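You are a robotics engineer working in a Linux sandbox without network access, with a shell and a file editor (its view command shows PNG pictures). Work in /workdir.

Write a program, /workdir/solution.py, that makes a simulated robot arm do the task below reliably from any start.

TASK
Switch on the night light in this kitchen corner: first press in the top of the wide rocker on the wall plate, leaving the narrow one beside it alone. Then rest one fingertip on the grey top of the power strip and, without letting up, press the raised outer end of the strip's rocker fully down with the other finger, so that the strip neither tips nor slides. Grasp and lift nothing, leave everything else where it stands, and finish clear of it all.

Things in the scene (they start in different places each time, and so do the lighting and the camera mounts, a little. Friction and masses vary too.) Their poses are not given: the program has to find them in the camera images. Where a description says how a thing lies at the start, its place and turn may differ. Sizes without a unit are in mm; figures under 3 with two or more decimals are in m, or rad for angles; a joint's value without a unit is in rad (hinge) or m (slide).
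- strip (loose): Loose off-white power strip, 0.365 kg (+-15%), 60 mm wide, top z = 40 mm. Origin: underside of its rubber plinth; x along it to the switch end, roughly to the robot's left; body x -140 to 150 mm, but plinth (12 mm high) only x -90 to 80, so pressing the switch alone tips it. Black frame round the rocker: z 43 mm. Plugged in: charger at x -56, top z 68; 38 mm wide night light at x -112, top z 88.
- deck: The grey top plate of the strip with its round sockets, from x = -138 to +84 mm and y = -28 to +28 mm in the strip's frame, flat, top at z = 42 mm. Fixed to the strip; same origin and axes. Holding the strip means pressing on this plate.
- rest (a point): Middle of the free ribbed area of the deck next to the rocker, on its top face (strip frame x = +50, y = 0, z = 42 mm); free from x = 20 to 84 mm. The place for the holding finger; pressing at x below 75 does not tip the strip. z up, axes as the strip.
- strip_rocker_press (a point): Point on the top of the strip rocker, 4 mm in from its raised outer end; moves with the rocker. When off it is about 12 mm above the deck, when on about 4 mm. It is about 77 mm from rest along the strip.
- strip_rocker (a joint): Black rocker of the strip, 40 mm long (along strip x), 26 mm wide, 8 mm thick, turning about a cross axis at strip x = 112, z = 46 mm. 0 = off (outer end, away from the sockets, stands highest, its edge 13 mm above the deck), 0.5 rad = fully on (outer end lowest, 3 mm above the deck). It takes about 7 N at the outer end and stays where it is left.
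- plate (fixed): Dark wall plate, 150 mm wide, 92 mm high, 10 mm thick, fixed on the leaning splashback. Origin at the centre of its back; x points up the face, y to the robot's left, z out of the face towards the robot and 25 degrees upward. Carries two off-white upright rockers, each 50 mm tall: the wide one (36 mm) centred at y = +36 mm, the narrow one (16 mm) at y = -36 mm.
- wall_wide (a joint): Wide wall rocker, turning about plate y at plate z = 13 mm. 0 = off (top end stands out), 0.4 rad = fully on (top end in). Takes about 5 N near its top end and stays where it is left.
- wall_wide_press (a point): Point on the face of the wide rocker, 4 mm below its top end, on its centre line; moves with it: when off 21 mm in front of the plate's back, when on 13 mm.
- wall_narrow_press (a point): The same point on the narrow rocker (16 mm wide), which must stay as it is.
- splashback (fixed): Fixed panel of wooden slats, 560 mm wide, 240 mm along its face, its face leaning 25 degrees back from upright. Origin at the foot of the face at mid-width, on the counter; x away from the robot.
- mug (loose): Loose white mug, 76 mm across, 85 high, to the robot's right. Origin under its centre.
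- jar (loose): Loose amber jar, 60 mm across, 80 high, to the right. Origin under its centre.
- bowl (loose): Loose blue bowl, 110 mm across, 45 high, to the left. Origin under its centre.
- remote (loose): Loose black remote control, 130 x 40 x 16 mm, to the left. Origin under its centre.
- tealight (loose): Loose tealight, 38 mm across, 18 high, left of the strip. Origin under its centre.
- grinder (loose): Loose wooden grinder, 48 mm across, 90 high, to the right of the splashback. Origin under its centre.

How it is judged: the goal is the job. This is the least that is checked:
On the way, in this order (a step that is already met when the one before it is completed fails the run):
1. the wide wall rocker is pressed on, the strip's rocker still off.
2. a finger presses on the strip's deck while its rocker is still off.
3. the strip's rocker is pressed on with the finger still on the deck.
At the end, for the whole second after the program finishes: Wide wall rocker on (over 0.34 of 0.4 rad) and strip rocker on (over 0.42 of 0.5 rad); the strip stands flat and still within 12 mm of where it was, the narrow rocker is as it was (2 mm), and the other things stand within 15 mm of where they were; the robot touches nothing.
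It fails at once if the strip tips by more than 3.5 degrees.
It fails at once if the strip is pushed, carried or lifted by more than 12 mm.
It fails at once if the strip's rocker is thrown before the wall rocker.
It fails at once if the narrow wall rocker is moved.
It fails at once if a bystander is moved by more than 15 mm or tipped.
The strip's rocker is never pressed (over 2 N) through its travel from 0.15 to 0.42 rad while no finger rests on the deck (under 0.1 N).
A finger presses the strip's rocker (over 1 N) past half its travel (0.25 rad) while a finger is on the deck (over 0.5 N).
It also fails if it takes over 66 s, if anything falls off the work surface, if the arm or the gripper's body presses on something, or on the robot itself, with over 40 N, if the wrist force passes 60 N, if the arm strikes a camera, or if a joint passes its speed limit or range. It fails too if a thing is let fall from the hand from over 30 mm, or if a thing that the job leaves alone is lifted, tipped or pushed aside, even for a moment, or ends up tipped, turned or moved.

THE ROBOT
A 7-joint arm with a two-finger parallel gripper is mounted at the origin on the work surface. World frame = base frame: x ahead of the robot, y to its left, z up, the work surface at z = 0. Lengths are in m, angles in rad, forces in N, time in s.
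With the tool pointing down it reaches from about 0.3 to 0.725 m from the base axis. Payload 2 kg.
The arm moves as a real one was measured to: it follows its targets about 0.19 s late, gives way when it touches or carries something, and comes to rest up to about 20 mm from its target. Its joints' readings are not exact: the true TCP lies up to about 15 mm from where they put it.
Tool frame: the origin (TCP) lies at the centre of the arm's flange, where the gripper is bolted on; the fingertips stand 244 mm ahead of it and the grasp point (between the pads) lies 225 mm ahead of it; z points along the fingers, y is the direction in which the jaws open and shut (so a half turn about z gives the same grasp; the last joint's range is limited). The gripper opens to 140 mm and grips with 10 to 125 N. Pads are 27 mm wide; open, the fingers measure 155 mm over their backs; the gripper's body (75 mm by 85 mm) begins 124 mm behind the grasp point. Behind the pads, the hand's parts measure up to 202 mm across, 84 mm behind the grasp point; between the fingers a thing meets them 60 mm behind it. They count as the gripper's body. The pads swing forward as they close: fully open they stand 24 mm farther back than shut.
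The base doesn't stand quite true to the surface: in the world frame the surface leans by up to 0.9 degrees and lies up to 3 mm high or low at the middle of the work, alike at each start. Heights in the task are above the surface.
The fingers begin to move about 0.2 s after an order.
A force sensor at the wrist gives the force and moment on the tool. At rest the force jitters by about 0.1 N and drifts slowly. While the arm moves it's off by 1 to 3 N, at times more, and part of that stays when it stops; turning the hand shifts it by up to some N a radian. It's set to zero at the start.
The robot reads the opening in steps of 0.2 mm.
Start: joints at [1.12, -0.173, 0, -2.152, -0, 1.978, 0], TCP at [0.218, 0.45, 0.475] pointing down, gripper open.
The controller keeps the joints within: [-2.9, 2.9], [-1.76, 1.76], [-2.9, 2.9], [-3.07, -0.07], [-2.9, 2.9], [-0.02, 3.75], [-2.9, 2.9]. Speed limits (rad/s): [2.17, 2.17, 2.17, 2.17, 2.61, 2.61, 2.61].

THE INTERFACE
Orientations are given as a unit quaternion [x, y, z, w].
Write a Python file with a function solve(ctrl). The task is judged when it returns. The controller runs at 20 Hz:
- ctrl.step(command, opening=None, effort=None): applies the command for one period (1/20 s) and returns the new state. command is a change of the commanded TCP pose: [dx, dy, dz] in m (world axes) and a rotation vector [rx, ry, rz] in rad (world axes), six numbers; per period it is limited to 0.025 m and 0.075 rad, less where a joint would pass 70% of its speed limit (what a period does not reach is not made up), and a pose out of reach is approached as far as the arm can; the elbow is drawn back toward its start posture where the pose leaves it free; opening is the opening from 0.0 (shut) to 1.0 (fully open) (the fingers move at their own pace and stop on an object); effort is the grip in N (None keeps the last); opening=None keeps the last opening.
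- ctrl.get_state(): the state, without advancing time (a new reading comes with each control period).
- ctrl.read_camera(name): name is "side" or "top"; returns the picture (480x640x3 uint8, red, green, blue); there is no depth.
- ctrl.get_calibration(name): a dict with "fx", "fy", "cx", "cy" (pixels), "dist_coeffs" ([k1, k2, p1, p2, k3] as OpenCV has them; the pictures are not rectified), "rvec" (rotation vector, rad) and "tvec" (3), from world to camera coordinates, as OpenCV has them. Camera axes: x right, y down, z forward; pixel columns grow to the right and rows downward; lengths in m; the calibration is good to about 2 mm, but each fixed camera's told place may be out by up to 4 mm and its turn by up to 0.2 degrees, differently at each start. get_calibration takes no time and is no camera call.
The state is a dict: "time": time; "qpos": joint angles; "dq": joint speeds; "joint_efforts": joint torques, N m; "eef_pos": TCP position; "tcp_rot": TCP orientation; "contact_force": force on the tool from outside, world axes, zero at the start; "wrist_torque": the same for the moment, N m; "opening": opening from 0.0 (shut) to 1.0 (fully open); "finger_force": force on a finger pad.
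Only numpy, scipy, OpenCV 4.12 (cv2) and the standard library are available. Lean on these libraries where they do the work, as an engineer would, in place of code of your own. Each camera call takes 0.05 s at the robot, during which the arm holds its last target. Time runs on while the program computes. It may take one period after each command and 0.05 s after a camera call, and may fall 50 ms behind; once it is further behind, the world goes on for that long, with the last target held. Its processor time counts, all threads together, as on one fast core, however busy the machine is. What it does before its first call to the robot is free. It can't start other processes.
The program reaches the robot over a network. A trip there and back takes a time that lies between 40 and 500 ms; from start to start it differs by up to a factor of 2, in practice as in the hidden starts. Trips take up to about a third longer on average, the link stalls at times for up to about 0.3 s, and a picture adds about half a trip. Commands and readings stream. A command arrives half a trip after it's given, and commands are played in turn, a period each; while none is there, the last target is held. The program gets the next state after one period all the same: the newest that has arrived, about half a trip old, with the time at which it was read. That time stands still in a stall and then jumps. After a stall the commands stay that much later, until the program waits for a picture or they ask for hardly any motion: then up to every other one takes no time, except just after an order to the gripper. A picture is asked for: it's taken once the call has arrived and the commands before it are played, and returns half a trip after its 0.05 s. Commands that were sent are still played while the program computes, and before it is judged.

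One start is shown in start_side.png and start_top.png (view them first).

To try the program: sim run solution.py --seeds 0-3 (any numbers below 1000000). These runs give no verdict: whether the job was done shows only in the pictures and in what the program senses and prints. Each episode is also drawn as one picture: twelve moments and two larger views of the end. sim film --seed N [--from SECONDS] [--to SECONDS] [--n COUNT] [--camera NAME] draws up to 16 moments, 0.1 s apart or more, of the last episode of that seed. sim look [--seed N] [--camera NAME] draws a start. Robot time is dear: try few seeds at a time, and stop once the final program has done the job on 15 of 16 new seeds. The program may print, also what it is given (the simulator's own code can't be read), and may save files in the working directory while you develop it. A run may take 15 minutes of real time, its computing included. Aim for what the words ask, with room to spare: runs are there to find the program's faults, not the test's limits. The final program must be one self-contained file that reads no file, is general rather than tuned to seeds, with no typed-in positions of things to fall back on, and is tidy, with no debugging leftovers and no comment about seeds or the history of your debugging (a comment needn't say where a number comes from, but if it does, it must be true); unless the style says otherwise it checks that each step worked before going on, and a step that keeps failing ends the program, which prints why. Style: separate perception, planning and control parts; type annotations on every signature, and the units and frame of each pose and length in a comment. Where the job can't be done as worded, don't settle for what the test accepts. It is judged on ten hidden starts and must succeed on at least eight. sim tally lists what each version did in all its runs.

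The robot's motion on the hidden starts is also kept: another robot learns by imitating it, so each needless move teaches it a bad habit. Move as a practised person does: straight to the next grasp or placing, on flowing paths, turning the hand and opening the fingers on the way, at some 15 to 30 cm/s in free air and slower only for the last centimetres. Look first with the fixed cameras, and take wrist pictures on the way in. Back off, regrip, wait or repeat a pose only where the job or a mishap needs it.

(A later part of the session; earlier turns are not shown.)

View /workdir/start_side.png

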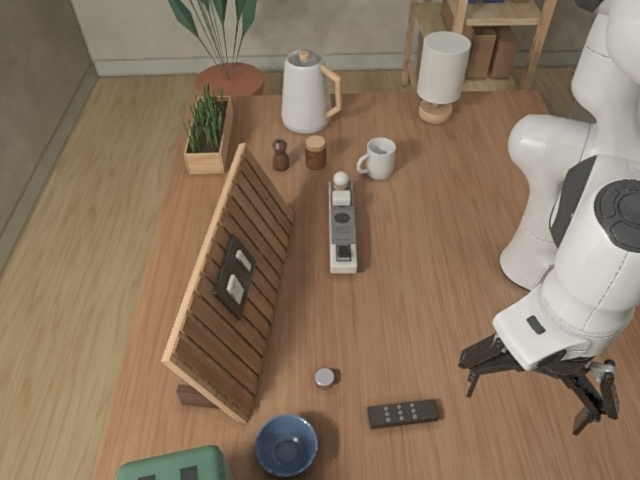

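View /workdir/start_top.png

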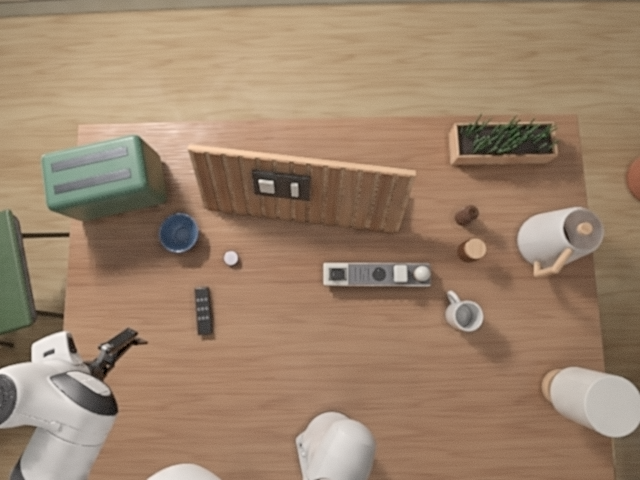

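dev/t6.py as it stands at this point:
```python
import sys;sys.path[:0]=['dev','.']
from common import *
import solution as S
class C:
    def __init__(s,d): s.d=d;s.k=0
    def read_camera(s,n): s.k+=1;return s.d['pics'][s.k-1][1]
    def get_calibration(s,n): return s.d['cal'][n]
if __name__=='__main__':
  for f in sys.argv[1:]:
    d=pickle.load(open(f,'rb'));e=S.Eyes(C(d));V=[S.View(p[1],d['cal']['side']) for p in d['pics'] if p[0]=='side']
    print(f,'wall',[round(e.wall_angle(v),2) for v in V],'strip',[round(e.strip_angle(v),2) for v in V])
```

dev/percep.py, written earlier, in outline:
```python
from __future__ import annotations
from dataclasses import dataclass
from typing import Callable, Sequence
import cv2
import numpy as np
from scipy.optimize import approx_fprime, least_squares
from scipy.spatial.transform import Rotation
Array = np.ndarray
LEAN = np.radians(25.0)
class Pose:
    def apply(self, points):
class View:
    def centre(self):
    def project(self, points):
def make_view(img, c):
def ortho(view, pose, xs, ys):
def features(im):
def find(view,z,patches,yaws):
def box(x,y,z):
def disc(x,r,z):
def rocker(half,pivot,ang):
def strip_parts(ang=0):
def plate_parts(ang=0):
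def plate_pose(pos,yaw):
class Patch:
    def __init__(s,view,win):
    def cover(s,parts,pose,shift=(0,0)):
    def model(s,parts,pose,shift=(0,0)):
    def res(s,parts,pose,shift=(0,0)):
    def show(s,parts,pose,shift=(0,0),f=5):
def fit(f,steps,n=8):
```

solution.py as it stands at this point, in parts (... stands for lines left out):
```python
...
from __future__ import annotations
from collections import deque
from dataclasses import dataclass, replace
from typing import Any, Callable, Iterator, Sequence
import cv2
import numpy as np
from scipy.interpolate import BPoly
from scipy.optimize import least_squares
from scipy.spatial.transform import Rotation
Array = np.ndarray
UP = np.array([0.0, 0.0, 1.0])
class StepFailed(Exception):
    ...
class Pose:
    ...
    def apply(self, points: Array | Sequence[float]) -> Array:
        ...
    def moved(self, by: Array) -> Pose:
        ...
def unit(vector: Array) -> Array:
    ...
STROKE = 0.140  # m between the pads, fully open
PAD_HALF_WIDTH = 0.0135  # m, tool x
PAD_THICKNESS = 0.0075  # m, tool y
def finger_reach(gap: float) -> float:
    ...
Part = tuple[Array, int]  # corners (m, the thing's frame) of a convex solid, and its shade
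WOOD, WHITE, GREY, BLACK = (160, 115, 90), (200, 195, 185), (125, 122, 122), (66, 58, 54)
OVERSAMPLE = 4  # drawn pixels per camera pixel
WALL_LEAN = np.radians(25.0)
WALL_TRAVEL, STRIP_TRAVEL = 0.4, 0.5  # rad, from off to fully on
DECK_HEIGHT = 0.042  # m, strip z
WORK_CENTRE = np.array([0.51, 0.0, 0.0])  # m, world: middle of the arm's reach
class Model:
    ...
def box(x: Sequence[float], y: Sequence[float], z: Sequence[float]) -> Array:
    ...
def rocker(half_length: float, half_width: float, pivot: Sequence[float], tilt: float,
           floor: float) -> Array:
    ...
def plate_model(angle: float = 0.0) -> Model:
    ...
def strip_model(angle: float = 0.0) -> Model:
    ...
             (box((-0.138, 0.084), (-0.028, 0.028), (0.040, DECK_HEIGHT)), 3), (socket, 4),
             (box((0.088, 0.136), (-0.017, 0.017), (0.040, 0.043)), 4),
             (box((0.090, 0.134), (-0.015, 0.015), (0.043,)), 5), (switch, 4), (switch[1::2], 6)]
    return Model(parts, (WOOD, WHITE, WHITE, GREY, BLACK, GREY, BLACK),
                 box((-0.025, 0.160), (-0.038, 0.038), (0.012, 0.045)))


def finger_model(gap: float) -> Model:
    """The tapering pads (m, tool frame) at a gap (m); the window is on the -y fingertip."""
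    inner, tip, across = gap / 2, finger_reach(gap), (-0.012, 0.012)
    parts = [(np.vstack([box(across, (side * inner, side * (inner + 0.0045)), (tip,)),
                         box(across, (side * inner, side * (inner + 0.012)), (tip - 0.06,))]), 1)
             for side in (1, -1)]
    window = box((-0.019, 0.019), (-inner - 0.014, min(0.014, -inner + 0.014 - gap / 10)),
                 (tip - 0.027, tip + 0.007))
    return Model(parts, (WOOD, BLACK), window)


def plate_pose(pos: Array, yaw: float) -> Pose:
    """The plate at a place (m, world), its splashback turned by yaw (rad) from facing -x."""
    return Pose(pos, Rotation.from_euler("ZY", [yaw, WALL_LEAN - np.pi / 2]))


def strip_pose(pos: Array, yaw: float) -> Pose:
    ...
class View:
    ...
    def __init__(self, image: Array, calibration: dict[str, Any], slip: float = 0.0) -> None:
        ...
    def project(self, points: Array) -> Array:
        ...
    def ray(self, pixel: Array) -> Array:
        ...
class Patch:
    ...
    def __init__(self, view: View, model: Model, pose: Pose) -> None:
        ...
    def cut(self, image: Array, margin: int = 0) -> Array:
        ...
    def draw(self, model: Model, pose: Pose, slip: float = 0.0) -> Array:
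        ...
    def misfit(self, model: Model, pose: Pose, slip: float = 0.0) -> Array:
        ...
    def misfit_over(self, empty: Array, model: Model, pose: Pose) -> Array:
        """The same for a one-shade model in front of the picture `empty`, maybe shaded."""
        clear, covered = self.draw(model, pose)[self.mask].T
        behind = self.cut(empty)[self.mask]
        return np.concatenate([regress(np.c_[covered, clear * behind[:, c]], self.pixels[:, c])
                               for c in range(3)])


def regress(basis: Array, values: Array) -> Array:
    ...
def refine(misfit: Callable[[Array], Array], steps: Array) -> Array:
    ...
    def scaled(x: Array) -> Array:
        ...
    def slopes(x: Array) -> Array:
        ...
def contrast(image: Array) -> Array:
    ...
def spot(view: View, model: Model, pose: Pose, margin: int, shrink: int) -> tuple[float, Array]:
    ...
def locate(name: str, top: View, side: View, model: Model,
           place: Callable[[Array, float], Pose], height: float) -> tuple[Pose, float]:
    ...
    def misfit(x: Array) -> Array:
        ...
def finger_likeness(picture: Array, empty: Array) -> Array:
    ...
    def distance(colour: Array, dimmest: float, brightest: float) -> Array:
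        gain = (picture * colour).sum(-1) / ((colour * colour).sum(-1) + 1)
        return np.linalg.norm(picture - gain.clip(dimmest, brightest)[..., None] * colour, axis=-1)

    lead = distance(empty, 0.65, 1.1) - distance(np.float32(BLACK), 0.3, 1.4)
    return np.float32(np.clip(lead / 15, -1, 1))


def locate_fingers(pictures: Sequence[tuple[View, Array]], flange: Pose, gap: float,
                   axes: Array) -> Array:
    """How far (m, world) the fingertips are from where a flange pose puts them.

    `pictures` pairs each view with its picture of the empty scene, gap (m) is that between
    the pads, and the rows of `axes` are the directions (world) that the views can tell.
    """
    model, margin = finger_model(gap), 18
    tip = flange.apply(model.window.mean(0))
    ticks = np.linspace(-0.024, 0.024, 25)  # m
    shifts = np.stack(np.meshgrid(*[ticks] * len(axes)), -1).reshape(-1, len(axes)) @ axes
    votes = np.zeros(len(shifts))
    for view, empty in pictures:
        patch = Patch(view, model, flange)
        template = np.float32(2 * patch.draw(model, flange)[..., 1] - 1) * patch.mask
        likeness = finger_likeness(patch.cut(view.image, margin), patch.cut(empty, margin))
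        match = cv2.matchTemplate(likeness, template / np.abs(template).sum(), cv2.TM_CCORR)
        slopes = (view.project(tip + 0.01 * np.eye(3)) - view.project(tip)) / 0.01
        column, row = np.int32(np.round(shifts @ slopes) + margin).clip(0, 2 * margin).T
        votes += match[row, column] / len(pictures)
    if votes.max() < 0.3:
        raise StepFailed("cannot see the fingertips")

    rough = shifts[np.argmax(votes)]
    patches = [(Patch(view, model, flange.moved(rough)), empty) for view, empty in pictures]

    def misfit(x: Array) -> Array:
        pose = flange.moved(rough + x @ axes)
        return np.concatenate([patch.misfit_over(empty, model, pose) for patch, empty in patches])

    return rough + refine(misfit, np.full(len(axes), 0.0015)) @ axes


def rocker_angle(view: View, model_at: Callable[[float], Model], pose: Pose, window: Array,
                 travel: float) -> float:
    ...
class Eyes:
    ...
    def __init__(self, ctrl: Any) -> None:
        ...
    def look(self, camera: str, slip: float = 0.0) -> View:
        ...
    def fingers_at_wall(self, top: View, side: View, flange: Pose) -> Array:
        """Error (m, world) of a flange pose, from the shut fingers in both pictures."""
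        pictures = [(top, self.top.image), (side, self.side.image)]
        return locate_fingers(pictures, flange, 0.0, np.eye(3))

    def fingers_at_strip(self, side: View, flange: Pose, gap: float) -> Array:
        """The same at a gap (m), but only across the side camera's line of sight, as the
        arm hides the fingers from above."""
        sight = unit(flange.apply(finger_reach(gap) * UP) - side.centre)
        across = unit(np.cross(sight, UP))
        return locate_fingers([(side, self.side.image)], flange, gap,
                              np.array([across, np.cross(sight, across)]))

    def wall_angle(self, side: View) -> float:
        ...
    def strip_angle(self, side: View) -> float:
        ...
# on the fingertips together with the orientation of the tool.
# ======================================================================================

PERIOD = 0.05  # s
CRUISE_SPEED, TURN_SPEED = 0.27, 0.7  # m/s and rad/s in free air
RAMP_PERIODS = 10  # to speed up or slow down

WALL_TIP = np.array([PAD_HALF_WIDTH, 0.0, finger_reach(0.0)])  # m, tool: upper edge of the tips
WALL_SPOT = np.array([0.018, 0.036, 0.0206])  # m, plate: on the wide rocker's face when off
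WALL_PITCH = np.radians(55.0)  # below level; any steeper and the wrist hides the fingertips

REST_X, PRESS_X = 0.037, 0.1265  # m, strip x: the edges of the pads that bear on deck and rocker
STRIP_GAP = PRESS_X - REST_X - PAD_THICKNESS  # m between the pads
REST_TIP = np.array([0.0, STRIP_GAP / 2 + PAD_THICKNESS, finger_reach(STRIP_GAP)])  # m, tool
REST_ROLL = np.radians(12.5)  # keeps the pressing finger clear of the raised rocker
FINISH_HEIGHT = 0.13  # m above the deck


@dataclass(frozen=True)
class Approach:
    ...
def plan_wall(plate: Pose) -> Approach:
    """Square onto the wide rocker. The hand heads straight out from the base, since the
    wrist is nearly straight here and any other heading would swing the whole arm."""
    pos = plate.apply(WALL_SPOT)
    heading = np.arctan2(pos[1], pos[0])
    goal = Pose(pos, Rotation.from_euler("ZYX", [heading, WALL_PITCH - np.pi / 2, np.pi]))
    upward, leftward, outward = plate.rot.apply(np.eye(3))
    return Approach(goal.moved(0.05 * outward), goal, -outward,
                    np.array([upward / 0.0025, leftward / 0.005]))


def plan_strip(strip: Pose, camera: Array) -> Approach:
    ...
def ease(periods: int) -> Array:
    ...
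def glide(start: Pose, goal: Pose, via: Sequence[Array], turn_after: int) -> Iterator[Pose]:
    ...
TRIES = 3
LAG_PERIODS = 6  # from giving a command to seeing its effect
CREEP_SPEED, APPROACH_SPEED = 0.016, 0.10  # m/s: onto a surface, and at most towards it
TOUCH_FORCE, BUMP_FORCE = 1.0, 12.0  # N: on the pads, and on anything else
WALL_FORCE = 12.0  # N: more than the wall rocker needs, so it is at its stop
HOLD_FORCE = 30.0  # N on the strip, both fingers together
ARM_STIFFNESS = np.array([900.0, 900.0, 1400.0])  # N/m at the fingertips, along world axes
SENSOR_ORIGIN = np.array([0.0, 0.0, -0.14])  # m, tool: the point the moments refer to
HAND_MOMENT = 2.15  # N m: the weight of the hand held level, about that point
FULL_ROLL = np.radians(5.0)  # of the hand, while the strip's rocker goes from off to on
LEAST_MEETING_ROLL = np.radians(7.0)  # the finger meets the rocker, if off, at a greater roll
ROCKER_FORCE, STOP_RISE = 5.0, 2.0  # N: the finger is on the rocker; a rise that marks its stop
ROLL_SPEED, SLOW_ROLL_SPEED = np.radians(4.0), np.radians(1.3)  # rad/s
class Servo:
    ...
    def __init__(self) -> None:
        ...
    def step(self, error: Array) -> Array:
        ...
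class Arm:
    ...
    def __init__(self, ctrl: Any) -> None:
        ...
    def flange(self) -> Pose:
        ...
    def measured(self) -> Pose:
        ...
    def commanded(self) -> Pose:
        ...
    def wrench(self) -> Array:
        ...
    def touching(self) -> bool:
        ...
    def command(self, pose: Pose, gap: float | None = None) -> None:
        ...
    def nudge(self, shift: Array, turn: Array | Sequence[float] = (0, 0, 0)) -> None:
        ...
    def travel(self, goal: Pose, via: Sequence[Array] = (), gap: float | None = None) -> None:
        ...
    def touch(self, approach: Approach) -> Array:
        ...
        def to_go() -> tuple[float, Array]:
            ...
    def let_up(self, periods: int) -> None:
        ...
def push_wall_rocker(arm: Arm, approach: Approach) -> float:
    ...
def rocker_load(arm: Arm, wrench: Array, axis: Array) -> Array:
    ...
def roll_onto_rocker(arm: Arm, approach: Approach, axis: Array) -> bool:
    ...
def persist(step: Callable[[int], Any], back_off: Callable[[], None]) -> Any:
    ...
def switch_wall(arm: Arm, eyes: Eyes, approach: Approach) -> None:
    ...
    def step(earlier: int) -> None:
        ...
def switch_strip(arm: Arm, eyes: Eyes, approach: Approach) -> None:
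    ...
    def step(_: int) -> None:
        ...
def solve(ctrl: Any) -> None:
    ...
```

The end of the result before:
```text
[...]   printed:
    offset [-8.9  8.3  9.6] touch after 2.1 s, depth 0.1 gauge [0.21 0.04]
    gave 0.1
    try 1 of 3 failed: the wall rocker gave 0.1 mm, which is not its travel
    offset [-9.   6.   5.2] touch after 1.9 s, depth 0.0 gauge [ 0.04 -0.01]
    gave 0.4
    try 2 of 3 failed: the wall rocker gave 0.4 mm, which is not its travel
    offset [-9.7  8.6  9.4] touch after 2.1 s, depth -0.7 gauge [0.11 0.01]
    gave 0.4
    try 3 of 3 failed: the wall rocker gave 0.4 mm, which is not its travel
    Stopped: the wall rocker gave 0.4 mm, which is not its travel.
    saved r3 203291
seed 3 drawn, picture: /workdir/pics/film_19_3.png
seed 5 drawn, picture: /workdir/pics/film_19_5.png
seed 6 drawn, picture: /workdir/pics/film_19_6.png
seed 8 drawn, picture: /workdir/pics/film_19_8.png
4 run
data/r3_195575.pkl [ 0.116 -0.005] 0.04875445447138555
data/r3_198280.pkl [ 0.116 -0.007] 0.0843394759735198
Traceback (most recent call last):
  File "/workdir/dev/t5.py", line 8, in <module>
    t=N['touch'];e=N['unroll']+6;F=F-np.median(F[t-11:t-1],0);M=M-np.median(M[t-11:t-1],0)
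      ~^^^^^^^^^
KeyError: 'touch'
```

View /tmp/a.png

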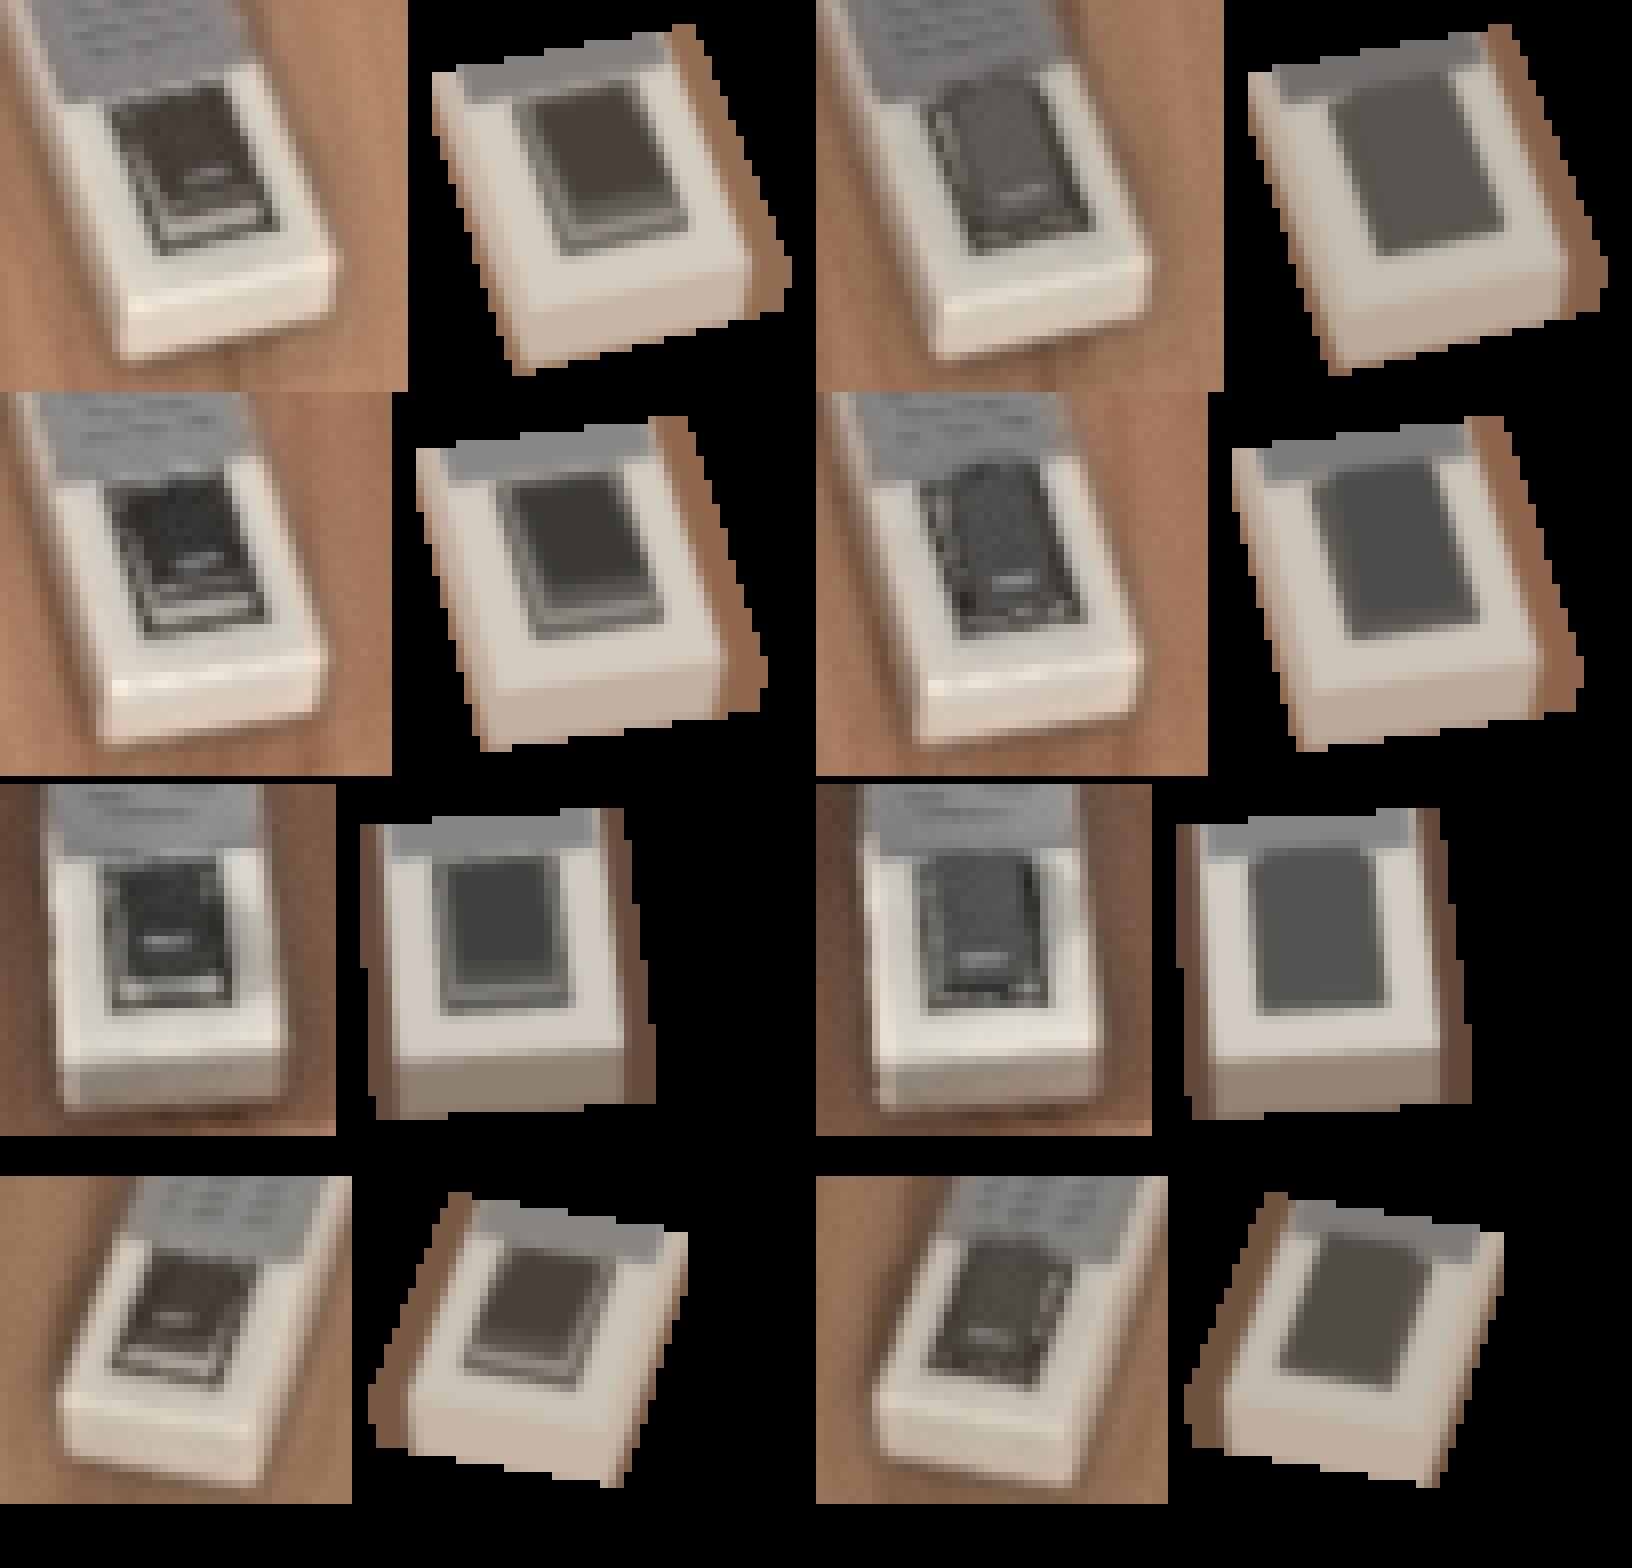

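```bash
cd /workdir; cat > dev/t8.py <<'E'
import sys;sys.path[:0]=['dev','.']
from t6 import *
from percep import montage
fl=lambda s:S.Pose(s['eef_pos'],Rot.from_quat(s['tcp_rot']))
ims=[]
for f in sys.argv[1:]:
    d=pickle.load(open(f,'rb'));e=S.Eyes(C(d));P=d['pics'];t=S.View(P[2][1],d['cal']['top'],e.top_slip);s=S.View(P[3][1],d['cal']['side']);F=fl(P[3][2])
    o=e.fingers_at_wall(t,s,F);print(f,o.round(4),P[3][2]['qpos'].round(2))
    for v,bg in((t,e.top.image),(s,e.side.image)):
        c=v.project(F.apply([0,0,.225]))[0];b=(c-[32,32]).astype(int);cut=lambda i:i[b[1]:b[1]+64,b[0]:b[0]+64]
        for k,im in enumerate((cut(v.image)*1.4,np.dstack([S.finger_likeness(cut(v.image),cut(bg))*127+128]*3))):
            im=cv2.resize(im,None,fx=6,fy=6,interpolation=cv2.INTER_CUBIC)
            if k==1 or v is s:
              for p,_ in S.finger_model(0).parts: cv2.polylines(im,[cv2.convexHull(np.int32((v.project(F.moved(o).apply(p))-b+.5)*6))],True,(0,255,0))
            ims.append(im)
montage(ims,4)
E
OMP_NUM_THREADS=1 python3 dev/t8.py data/r3* data/r2_200352.pkl
```

View /tmp/a.png

```text
data/r3_195575.pkl [-0.0068  0.0014 -0.0151] [ 0.29 -0.24 -0.3  -2.67 -0.24  3.03  0.15]
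data/r3_198280.pkl [-0.005  -0.0026 -0.0191] [ 0.56 -0.19 -0.2  -2.63 -0.2   3.03  0.14]
data/r3_203291.pkl [-0.0089  0.0083  0.0096] [ 0.6  -0.12 -0.24 -2.54 -0.12  3.01  0.09]
data/r3_217722.pkl [-0.005   0.0009 -0.0092] [ 0.17 -0.45 -0.32 -2.85 -0.41  3.    0.23]
data/r2_200352.pkl [-0.0097  0.0051 -0.0112] [ 0.02 -0.12  0.05 -2.53 -0.86  3.06  0.93]
```

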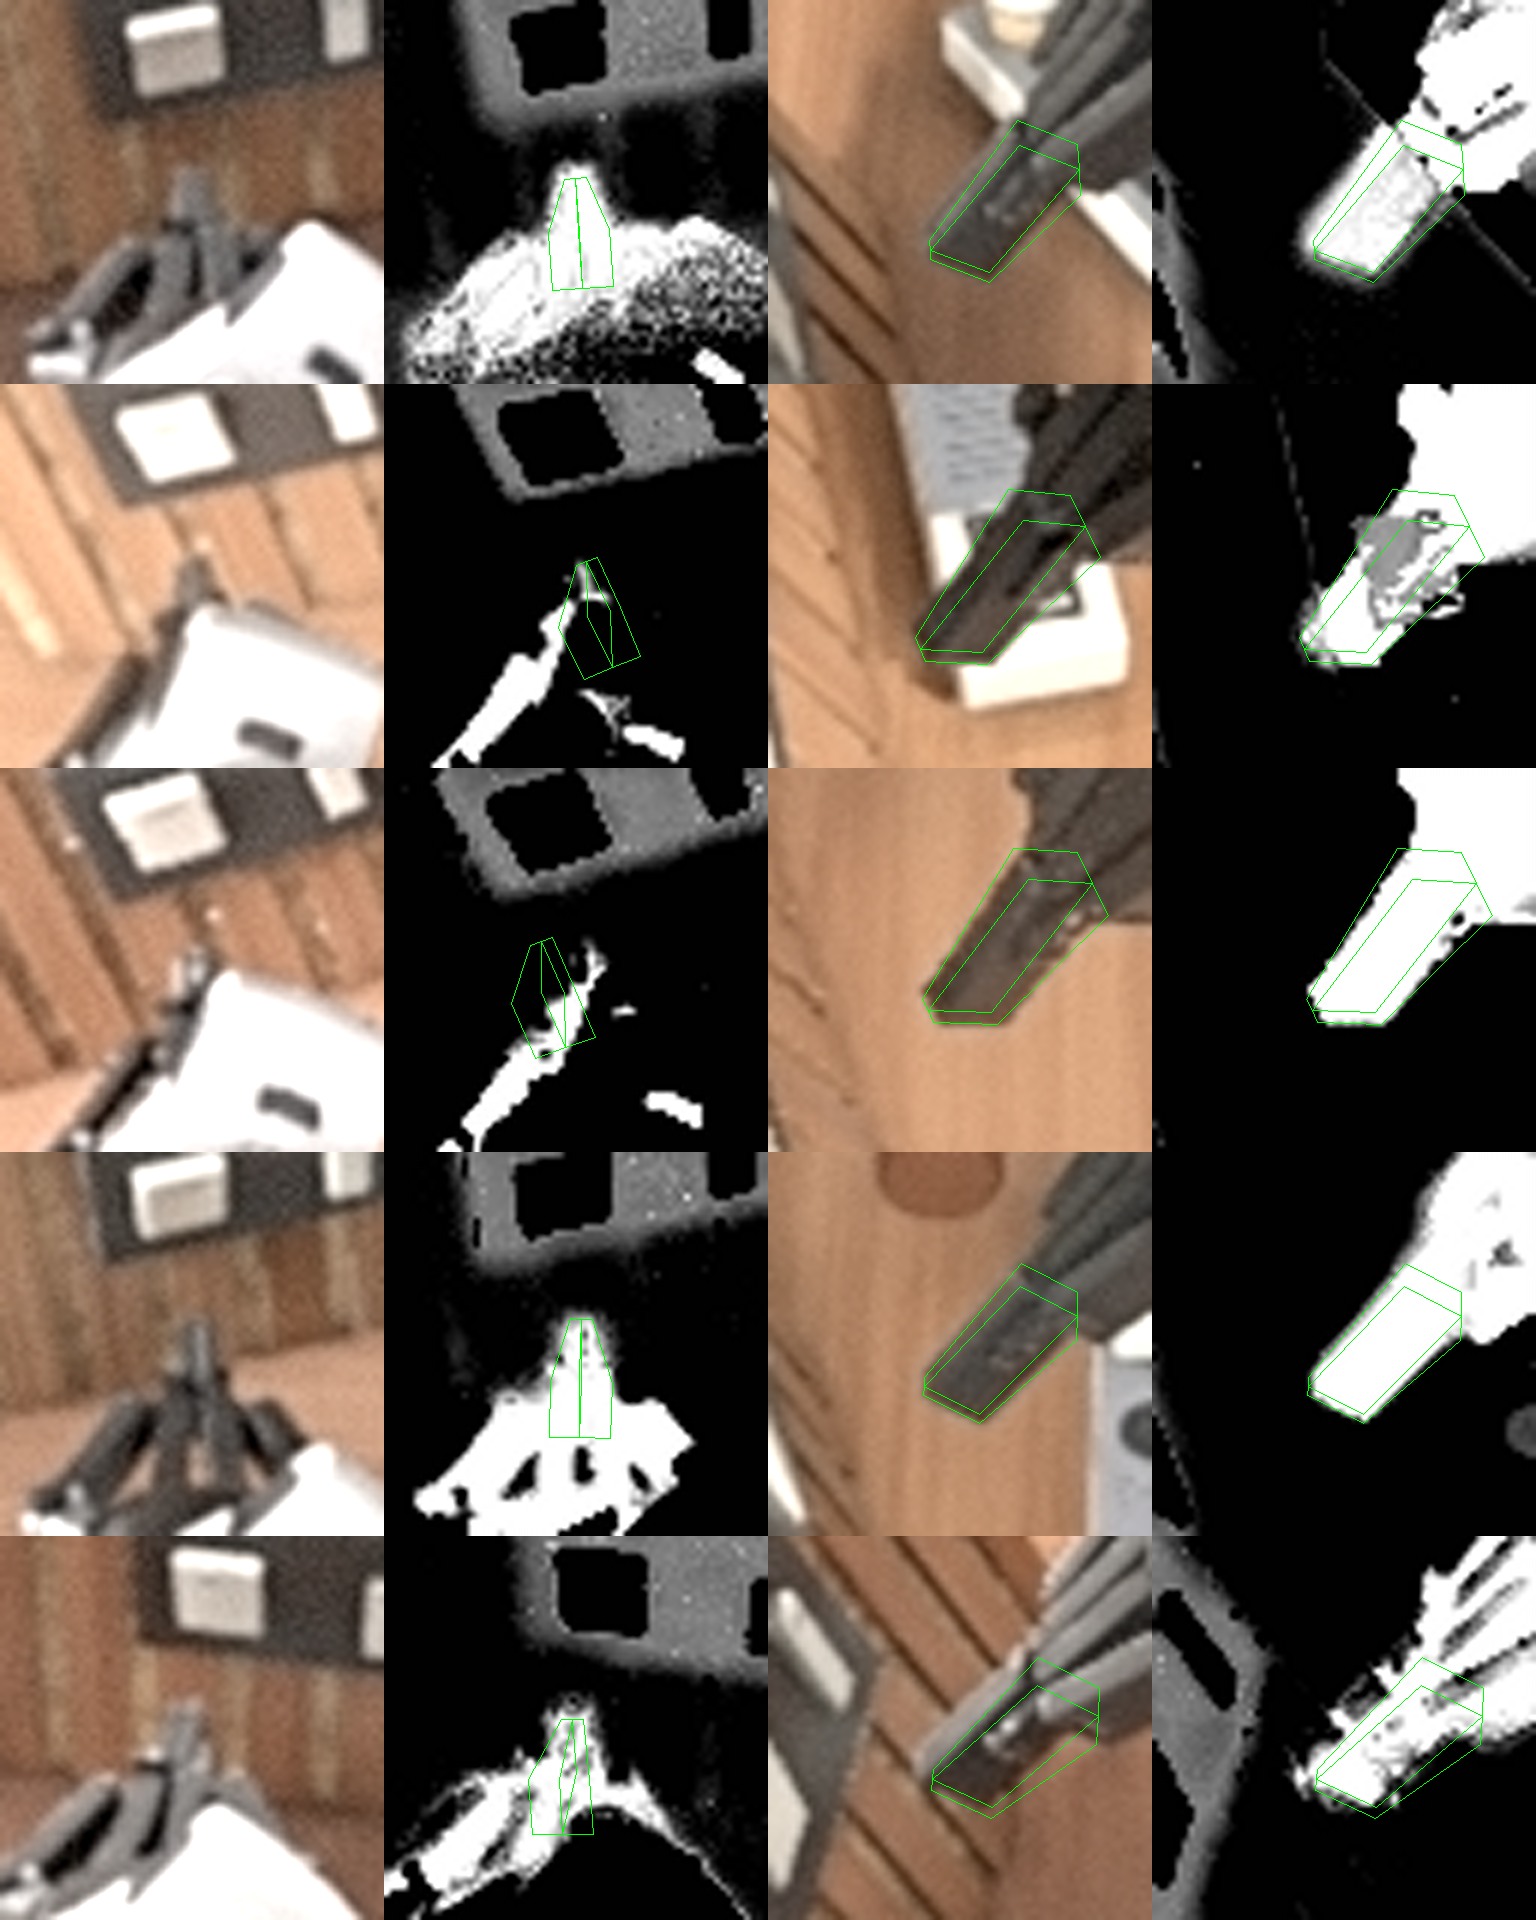

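```bash
cd /workdir; python3 - <<'E'
s=open('solution.py').read()
def rep(a,b):
    global s
    assert s.count(a)==1,a
    s=s.replace(a,b)
a=s.index('def finger_model');b=s.index('def plate_pose')
s=s[:a]+'''def pad(inner: float, tip: float, side: int) -> Array:
    """Corners (m, tool frame) of the tapering pad on the +y or -y side, from its inner
    face's distance to the middle (m) and its tip's z (m)."""
    return np.vstack([box((-0.012, 0.012), (side * inner, side * (inner + thickness)), (z,))
                      for thickness, z in ((0.0045, tip), (0.012, tip - 0.06))])


def shut_fingers_model() -> Model:
    """The tips of the shut fingers (m, tool frame); their +x side may catch the light."""
    tip = finger_reach(0.0)
    pads = np.vstack([pad(0.0, tip, 1), pad(0.0, tip, -1)])
    return Model([(pads, 1), (pads[pads[:, 0] > 0], 2)], (WOOD, BLACK, BLACK),
                 box((-0.019, 0.019), (-0.014, 0.014), (tip - 0.027, tip + 0.007)))


def open_finger_model(gap: float) -> Model:
    """The tip of the -y finger (m, tool frame) at a gap (m) between the pads."""
    inner, tip = gap / 2, finger_reach(gap)
    return Model([(pad(inner, tip, -1), 1)], (WOOD, BLACK),
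                 box((-0.019, 0.019), (-inner - 0.014, -inner + 0.006), (tip - 0.027, tip + 0.007)))


'''+s[b:]
rep('''for a one-shade model in front of the picture `empty`, maybe shaded."""
        clear, covered = self.draw(model, pose)[self.mask].T''','''with the picture `empty`, maybe in shadow, as the background."""
        clear, covered = np.hsplit(self.draw(model, pose)[self.mask], [1])''')
rep("clear * behind[:, c]]","clear * behind[:, [c]]]")
rep('''flange: Pose, gap: float,
                   axes: Array)''','''model: Model, flange: Pose,
                   axes: Array)''')
rep('''empty scene, gap (m) is that between
    the pads, and the rows of `axes` are the directions (world) that the views can tell.''','''empty scene, and the rows of `axes`
    are the directions (world) that the views can tell.''')
rep("    model, margin = finger_model(gap), 18\n","    margin = 18  # pixels\n")
rep("2 * patch.draw(model, flange)[..., 1] - 1","1 - 2 * patch.draw(model, flange)[..., 0]")
rep("pictures, flange, 0.0, np","pictures, shut_fingers_model(), flange, np")
rep("self.side.image)], flange, gap,","self.side.image)], open_finger_model(gap), flange,")
rep("0.3, 1.4)","0.3, 1.6)")
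rep('''WALL_TIP = np.array([PAD_HALF_WIDTH, 0.0, finger_reach(0.0)])  # m, tool: upper edge of the tips''','''WALL_TIP = np.array([PAD_HALF_WIDTH, -0.006, finger_reach(0.0)])  # m, tool: the leading corner''')
rep('''hides the fingertips

''','''hides the fingertips
WALL_TWIST = np.radians(30.0)  # about the fingers: turns the wrist's lug out of the top view

''')
rep('''    goal = Pose(pos, Rotation.from_euler("ZYX", [heading, WALL_PITCH - np.pi / 2, np.pi]))''','''    hand = Rotation.from_euler("ZYZ", [heading, np.pi / 2 + WALL_PITCH, np.pi + WALL_TWIST])
    goal = Pose(pos, hand)''')
rep("np.radians(55.0)","np.radians(54.0)")
open('solution.py','w').write(s)
E
python3 -c "
import numpy as np;from scipy.spatial.transform import Rotation as R
print((R.from_euler('ZYX',[.3,1-np.pi/2,np.pi]).inv()*R.from_euler('ZYZ',[.3,np.pi/2+1,np.pi+.5])).as_rotvec())"
sed -i 's/S.finger_model(0)/S.shut_fingers_model()/' dev/t8.py
OMP_NUM_THREADS=1 python3 dev/t8.py data/r3_195575.pkl data/r3_217722.pkl data/r2_*; cp /tmp/a.png /tmp/b.png;  python3 dev/t5.py data/r3_1* data/r3_217*
```

View /tmp/b.png

View /tmp/a.png

```text
[1.40234092e-16 8.41404550e-17 5.00000000e-01]
data/r3_195575.pkl [-0.0029  0.0021 -0.0135] [ 0.29 -0.24 -0.3  -2.67 -0.24  3.03  0.15]
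data/r3_217722.pkl [-0.0044  0.0015 -0.0085] [ 0.17 -0.45 -0.32 -2.85 -0.41  3.    0.23]
data/r2_178580.pkl [-0.0048  0.0004 -0.014 ] [-0.03 -0.09  0.06 -2.53 -0.91  3.1   0.93]
data/r2_195575.pkl [-0.0042  0.0046 -0.0099] [ 0.44 -0.25 -0.48 -2.74 -0.15  3.19 -0.03]
data/r2_200352.pkl [-0.0033  0.0031 -0.0063] [ 0.02 -0.12  0.05 -2.53 -0.86  3.06  0.93]
data/r2_203291.pkl [-0.0072 -0.0061 -0.0125] [ 0.43 -0.11 -0.1  -2.6  -0.32  3.17  0.27]
data/r3_195575.pkl [ 0.116 -0.005] 0.04875445447138555
data/r3_198280.pkl [ 0.116 -0.007] 0.0843394759735198
data/r3_217722.pkl [ 0.092 -0.011] 0.05101998762958436
```

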